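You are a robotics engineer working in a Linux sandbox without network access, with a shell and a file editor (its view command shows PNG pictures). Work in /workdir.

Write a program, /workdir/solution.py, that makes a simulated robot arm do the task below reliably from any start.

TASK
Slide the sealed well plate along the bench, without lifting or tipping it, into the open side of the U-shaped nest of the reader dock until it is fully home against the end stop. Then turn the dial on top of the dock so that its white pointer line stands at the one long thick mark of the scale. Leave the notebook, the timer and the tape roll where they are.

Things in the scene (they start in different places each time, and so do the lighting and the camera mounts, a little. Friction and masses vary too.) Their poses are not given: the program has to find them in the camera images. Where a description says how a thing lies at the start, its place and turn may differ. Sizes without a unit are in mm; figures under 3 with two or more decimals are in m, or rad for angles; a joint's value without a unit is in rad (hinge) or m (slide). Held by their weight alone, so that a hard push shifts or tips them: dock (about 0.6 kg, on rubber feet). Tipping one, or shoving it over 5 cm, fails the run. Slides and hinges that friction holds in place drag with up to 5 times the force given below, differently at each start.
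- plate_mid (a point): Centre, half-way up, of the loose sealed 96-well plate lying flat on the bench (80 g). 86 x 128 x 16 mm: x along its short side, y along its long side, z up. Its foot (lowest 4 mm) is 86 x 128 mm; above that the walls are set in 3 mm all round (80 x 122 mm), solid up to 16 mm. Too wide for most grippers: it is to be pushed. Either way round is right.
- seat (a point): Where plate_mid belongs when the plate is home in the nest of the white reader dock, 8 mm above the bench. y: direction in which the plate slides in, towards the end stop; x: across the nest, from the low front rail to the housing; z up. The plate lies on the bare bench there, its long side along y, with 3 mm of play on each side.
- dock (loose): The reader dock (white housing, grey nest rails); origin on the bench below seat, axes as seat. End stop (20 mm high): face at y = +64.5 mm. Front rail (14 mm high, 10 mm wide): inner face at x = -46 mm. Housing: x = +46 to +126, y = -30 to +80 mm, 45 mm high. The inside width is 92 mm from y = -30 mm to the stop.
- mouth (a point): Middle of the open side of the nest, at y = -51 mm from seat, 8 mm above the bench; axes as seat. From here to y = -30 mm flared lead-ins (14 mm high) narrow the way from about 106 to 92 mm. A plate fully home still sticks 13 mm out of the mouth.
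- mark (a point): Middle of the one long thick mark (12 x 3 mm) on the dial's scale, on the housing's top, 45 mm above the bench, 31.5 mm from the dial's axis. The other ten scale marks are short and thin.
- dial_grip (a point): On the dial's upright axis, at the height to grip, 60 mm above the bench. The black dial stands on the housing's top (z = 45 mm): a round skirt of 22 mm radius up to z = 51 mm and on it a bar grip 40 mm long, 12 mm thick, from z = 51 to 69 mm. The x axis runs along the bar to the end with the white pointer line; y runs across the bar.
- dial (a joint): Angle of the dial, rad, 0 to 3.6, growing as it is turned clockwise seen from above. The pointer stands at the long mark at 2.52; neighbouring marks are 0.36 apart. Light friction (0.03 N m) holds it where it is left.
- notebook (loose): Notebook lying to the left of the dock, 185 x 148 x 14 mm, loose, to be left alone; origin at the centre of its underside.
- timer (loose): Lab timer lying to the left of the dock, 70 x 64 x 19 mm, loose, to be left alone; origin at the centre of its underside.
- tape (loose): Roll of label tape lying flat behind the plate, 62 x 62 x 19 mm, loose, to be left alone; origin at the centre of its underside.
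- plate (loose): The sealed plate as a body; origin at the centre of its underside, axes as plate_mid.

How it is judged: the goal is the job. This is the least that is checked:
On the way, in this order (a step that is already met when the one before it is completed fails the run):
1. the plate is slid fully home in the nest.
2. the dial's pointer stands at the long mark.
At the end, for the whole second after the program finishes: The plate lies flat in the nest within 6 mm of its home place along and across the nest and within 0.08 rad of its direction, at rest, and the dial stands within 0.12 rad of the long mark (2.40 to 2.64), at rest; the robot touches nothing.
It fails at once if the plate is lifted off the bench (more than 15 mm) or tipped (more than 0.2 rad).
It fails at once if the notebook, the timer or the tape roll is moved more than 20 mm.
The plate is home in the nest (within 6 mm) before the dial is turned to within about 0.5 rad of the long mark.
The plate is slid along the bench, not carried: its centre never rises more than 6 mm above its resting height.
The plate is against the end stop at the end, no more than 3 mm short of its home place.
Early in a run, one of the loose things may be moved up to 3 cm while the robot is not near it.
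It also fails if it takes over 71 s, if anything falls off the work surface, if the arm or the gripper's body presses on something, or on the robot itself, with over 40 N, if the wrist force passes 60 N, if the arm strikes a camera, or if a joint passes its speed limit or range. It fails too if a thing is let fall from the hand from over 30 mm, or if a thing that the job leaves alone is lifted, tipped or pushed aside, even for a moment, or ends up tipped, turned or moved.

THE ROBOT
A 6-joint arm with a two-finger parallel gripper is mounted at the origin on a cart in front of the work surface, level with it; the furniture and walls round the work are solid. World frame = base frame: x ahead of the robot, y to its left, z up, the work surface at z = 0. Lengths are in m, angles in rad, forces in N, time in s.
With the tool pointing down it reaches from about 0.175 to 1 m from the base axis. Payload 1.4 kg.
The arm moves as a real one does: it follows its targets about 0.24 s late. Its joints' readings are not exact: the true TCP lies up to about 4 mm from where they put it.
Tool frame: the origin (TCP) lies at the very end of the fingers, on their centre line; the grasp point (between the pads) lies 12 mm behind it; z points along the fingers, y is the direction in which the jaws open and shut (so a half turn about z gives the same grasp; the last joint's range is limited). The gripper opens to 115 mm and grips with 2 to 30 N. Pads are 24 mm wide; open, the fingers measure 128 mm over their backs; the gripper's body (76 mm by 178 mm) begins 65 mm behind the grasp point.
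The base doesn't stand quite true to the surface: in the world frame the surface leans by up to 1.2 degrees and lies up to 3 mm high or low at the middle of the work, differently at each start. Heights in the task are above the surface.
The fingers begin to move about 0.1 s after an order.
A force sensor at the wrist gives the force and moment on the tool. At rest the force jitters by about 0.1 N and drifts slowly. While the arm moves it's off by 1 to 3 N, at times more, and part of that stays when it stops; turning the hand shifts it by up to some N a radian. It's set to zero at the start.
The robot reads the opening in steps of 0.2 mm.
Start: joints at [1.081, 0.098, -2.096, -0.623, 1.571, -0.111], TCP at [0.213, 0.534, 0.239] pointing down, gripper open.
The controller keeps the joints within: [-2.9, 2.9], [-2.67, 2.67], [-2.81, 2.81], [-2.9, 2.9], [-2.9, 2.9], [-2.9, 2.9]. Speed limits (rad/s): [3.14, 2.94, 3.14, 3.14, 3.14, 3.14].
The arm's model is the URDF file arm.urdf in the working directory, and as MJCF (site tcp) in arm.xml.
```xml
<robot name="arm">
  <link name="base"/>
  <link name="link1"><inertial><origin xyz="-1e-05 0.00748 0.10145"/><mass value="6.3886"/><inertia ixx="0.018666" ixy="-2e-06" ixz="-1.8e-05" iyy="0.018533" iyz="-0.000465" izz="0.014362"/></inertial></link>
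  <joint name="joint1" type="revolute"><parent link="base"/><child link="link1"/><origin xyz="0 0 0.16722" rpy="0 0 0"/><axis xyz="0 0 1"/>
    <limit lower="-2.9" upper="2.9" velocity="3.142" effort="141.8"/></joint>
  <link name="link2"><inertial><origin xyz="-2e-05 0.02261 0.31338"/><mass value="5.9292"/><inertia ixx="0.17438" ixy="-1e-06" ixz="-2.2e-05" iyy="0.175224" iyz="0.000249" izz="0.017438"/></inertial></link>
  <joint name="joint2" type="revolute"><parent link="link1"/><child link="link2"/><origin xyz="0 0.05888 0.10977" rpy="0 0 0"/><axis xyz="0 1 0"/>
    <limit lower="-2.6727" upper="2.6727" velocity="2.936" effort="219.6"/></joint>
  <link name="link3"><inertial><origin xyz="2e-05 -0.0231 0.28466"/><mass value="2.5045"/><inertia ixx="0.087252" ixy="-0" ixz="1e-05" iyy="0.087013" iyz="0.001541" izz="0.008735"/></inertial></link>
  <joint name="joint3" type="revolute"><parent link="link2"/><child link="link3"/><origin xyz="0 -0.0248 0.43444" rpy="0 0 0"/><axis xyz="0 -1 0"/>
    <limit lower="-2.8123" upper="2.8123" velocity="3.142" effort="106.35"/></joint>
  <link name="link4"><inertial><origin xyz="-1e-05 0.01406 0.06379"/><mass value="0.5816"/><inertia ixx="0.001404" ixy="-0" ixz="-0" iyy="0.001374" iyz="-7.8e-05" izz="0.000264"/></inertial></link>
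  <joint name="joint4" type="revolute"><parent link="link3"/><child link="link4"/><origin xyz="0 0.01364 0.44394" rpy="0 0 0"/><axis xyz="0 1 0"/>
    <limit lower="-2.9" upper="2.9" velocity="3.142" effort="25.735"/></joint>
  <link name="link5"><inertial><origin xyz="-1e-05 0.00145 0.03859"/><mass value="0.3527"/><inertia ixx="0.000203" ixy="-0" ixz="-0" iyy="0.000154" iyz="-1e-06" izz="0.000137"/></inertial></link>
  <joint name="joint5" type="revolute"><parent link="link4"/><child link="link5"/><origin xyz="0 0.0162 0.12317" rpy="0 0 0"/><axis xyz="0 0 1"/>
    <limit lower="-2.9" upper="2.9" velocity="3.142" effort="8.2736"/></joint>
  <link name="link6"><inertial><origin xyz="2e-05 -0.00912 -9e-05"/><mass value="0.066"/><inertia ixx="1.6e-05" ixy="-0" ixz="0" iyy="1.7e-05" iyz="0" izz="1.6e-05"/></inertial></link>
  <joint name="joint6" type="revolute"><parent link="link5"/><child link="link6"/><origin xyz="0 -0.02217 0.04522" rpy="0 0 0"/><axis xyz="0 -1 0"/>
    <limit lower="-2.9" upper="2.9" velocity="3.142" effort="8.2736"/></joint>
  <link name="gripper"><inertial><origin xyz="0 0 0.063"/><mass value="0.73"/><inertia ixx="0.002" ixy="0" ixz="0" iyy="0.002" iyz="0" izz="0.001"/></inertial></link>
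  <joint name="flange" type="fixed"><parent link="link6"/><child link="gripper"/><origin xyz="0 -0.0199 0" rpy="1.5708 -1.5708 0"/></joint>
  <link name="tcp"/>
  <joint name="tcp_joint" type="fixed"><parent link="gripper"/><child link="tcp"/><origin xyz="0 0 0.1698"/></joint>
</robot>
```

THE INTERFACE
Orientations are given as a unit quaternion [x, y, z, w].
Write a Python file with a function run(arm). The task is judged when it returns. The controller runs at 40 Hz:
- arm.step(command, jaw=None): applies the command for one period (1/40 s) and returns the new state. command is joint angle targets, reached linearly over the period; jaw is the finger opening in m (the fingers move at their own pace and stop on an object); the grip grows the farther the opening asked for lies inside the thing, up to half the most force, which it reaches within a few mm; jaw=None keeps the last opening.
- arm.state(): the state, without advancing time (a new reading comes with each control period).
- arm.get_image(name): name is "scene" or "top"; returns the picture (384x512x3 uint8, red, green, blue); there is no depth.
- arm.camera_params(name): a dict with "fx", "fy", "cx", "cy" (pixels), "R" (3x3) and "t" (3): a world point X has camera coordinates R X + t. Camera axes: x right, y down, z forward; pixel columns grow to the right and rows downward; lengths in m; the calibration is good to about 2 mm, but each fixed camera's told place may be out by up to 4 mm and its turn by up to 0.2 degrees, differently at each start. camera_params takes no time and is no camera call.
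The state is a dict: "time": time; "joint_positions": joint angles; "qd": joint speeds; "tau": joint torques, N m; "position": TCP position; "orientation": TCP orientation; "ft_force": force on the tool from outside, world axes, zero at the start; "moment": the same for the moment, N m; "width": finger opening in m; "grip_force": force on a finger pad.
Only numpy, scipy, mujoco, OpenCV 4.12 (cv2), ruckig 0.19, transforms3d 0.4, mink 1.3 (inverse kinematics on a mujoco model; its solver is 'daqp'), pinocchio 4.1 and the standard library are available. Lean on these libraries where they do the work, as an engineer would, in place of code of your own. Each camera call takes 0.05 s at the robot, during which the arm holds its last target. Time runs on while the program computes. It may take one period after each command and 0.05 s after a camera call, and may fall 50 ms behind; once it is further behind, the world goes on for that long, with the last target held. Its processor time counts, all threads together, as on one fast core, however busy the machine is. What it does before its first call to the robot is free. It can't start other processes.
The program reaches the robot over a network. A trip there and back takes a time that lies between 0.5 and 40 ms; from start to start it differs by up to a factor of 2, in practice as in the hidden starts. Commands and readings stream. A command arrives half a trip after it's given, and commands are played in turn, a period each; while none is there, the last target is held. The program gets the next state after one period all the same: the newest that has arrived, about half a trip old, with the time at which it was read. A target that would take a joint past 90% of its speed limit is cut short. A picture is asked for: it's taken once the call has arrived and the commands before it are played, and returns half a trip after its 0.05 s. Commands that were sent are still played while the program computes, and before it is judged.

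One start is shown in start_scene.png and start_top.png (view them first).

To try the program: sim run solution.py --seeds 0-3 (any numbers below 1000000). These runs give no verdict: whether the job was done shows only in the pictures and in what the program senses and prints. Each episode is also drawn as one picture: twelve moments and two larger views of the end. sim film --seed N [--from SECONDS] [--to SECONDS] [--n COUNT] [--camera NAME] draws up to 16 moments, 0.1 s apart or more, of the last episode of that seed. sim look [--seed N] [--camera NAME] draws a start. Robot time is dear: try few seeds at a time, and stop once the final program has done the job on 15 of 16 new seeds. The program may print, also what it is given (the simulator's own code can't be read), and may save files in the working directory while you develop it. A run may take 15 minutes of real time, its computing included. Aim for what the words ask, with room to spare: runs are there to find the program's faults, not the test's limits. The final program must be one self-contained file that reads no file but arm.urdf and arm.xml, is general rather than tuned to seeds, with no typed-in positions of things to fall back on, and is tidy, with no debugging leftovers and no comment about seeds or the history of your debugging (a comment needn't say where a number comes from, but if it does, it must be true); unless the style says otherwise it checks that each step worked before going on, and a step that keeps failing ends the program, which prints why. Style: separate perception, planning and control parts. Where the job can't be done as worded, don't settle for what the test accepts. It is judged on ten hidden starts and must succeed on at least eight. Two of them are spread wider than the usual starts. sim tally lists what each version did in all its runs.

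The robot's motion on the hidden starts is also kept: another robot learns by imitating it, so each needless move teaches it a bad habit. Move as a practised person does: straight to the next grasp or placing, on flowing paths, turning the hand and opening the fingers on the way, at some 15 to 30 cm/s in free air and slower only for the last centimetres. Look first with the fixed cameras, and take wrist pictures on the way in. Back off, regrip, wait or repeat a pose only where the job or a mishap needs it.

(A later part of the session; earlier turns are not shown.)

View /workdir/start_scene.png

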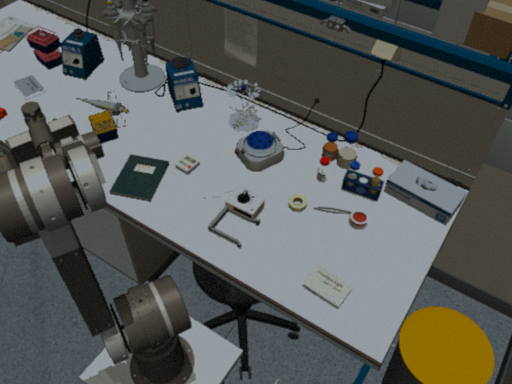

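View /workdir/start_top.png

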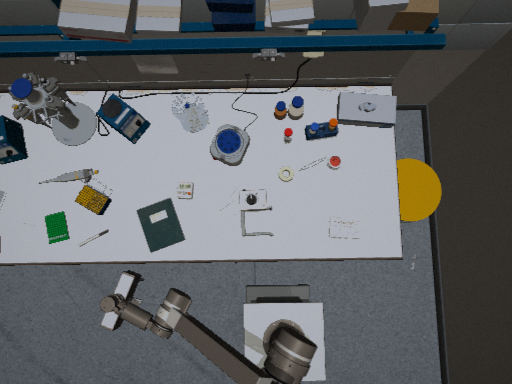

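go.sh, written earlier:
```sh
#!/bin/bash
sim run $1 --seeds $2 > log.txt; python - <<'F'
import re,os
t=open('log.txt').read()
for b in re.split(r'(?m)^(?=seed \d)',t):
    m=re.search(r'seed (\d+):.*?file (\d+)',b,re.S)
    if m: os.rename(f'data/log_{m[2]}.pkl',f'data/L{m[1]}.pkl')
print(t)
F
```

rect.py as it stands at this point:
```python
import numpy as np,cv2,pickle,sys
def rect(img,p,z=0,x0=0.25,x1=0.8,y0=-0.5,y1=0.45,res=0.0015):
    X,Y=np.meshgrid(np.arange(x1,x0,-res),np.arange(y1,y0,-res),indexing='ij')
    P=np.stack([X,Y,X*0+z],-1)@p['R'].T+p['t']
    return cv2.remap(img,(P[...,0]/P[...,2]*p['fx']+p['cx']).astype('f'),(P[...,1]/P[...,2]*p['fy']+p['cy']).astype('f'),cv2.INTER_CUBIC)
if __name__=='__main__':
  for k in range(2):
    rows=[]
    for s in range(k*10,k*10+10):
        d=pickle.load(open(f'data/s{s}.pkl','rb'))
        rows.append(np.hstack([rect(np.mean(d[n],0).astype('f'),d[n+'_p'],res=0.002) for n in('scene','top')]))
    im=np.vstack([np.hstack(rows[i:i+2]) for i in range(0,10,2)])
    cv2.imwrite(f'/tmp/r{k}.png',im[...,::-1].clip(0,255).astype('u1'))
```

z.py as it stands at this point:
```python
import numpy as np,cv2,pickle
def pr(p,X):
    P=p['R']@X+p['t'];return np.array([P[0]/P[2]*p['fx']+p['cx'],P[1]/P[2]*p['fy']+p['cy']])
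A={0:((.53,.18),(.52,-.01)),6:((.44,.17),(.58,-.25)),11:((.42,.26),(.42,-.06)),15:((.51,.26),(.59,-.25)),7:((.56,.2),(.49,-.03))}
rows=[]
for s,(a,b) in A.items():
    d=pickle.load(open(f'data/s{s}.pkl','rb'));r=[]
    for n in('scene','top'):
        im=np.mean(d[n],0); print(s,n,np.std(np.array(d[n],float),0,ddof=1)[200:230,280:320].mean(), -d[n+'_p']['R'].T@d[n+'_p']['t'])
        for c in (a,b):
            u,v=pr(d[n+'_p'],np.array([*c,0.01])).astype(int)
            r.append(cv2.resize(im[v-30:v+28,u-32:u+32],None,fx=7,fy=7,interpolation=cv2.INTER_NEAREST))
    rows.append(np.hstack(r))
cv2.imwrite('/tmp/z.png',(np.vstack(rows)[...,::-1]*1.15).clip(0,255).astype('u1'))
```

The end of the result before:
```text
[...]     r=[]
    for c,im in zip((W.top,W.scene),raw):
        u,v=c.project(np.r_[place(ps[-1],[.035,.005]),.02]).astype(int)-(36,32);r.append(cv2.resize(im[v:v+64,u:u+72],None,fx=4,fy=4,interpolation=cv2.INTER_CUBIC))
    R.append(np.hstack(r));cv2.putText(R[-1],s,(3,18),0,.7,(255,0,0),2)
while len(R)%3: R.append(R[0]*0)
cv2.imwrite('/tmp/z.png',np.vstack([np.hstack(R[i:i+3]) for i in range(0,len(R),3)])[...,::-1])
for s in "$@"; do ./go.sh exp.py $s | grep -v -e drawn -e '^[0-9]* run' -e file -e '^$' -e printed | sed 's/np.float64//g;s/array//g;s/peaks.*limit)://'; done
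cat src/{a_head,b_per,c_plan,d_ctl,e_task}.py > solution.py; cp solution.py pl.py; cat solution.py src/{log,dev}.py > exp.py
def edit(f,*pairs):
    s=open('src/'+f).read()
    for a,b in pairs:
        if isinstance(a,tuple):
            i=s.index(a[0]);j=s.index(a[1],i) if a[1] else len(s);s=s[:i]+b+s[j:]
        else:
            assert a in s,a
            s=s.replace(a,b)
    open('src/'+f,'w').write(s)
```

```bash
cd /workdir && sed -n '/^def find_dock/,/^def find_pointer/p' src/b_per.py; cat > show.py <<'E'
import pickle,cv2,numpy as np,sys
R=[]
for s in sys.argv[1:]:
    d=pickle.load(open(f'data/s{s}.pkl','rb'))
    R.append(np.hstack([cv2.resize(d[n][0][v:v+180,u:u+260],None,fx=3,fy=3,interpolation=cv2.INTER_CUBIC) for n,(u,v) in(('scene',(150,130)),('top',(150,130)))]))
cv2.imwrite('/tmp/z.png',np.vstack(R)[...,::-1])
E
python show.py 25 52 56; cat cap.py go.sh
```

View /tmp/z.png

```text
def find_dock(camera, image):
    """Rough dock pose: a dark disc on a bright ground, with the two rails beside it."""
    light = np.log(image.max(2) + 10)
    grid = Grid(0.004)
    view = camera.sample(light, grid.xy, 0.051)
    dx, dy = np.mgrid[-9:10, -9:10] * grid.res
    radius, angle = np.hypot(dx, dy), np.arctan2(dy, dx)

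    def mean(area):
        return cv2.filter2D(view, -1, (area / area.sum()).astype(np.float32))

    ring = [mean((np.abs(radius - 0.031) < 0.005) & (np.cos(angle - a) > 0.7))
            for a in np.arange(4) * np.pi / 2]
    contrast = np.min(ring, 0) - mean(radius < 0.019)
    peaks = np.argwhere((contrast == cv2.dilate(contrast, np.ones((11, 11)))) & (contrast > 0.15))
    peaks = peaks[np.argsort(-contrast[tuple(peaks.T)])][:8]

    lines = [((x, -30), (x, 50)) for x in (-51, -68, -30)] + [((-40, y), (20, y)) for y in (70, 90, 45)]
    strips = np.vstack([np.linspace(a, b, 12) for a, b in lines]) * MM - DIAL_AXIS
    yaws = np.arange(-np.pi, np.pi, 0.025)
    best_score, best_pose = 0.05, None
    for peak in map(tuple, peaks):
        poses = np.c_[np.tile(grid.xy[peak], (len(yaws), 1)), yaws]
        level = np.median(camera.sample(light, place_along(poses, strips), 0.015).reshape(-1, 2, 3, 12), 3)
        rails = (level[..., 1:].min(2) - level[..., 0]).min(1)
        score = contrast[peak] ** 2 * np.convolve(rails, [0.25, 0.5, 0.25], "same")
        if score.max() > best_score:
            pose = poses[score.argmax()]
            best_score, best_pose = score.max(), np.r_[place(pose, -DIAL_AXIS), pose[2]]
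    if best_pose is None:
        raise TaskError("the dock is not to be seen")
    return best_pose


def find_pointer(camera, image, dock):
import numpy as np, pickle, time, os
def run(arm):
    d={}
    for n in ('scene','top'):
        d[n]=[arm.get_image(n) for _ in range(1)]
        d[n+'_p']=arm.camera_params(n)
    k=int(abs(d['top_p']['t'][0])*1e8)
    pickle.dump(d,open('data/cap_%d.pkl'%k,'wb'))
    print('file',k)
#!/bin/bash
sim run $1 --seeds $2 > log.txt; python - <<'F'
import re,os
t=open('log.txt').read()
for b in re.split(r'(?m)^(?=seed \d)',t):
    m=re.search(r'seed (\d+):.*?file (\d+)',b,re.S)
    if m: os.rename(f'data/log_{m[2]}.pkl',f'data/L{m[1]}.pkl')
print(t)
F
```

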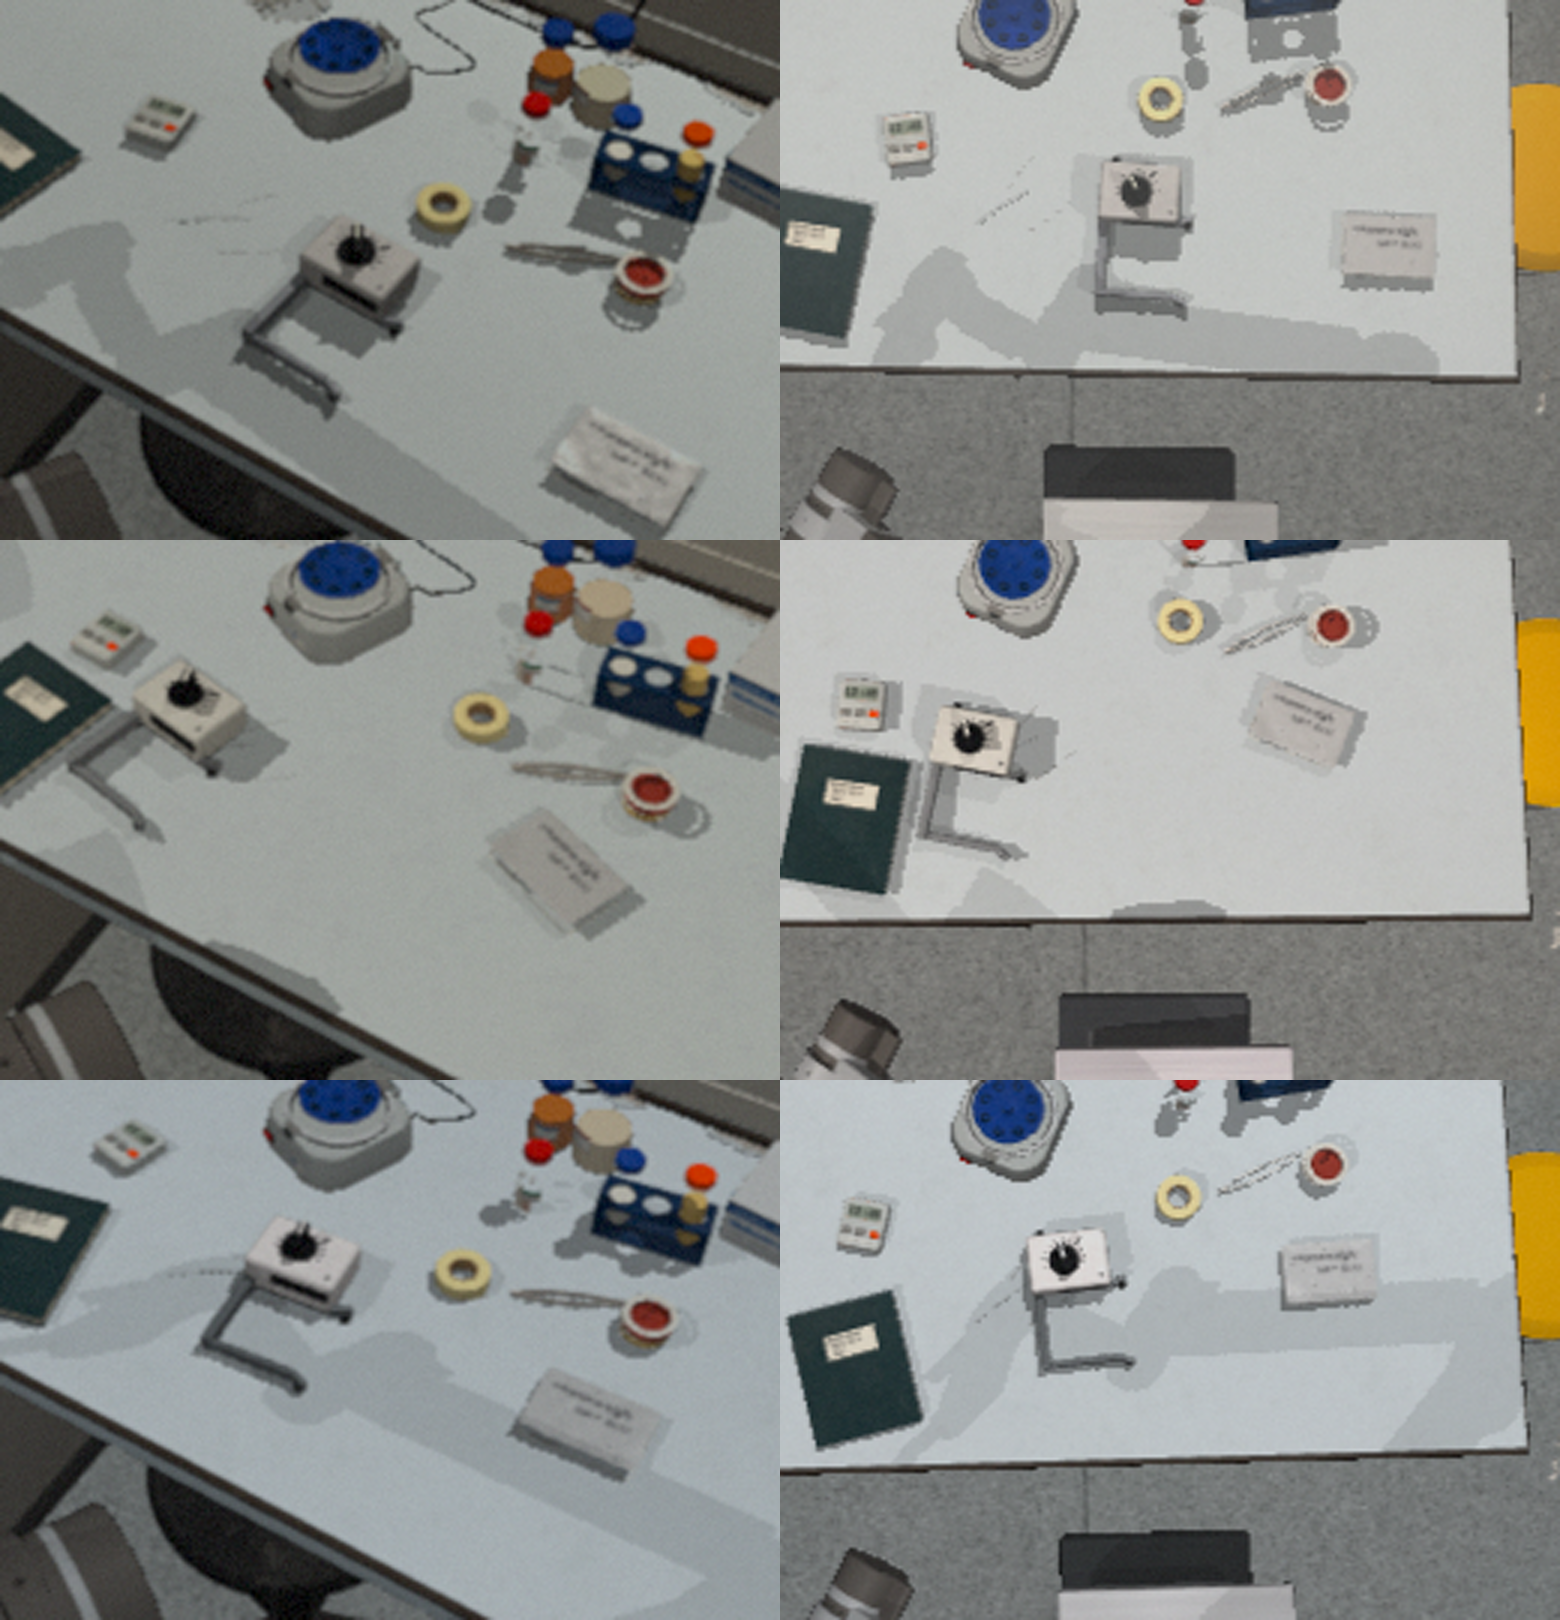

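```bash
cd /workdir && cat > t15.py <<'E'
from pl import *
import pickle
class A:
    def __init__(s,d): s.d=d
    def get_image(s,n): return s.d[n][0]
    def camera_params(s,n): return s.d[n+'_p']
out={};T=[]
g=Grid(0.001,(-.055,-.075),(.055,.075))
for s in range(60):
    if s in(25,52,56): continue
    d=pickle.load(open(f'data/s{s}.pkl','rb'));P=Perception(A(d))
    out[s]=dict(dock=P.dock,plate=P.plate,bearing=P.bearing,sun=P.sun)
    T.append([c.sample(d[c.name][0].astype('f'),place(P.plate,g.xy),.016) for c in(P.top,P.scene)])
pickle.dump((out,T),open('ref.pkl','wb'))
T=np.array(T);T=T/np.median(T[:,:,30:80,30:120],(2,3),keepdims=True)
im=lambda a:np.clip((a-.55)*400,0,255).astype('u1')
rows=[np.hstack([np.hstack(list(im(t))) for t in T[i:i+5]]) for i in range(0,40,5)]
m=cv2.resize(np.hstack(list(im(T.mean(0)))),None,fx=5,fy=5,interpolation=cv2.INTER_CUBIC)
cv2.imwrite('/tmp/z.png',np.vstack(rows+[m])[...,::-1])
E
OMP_NUM_THREADS=1 python t15.py
```

View /tmp/z.png

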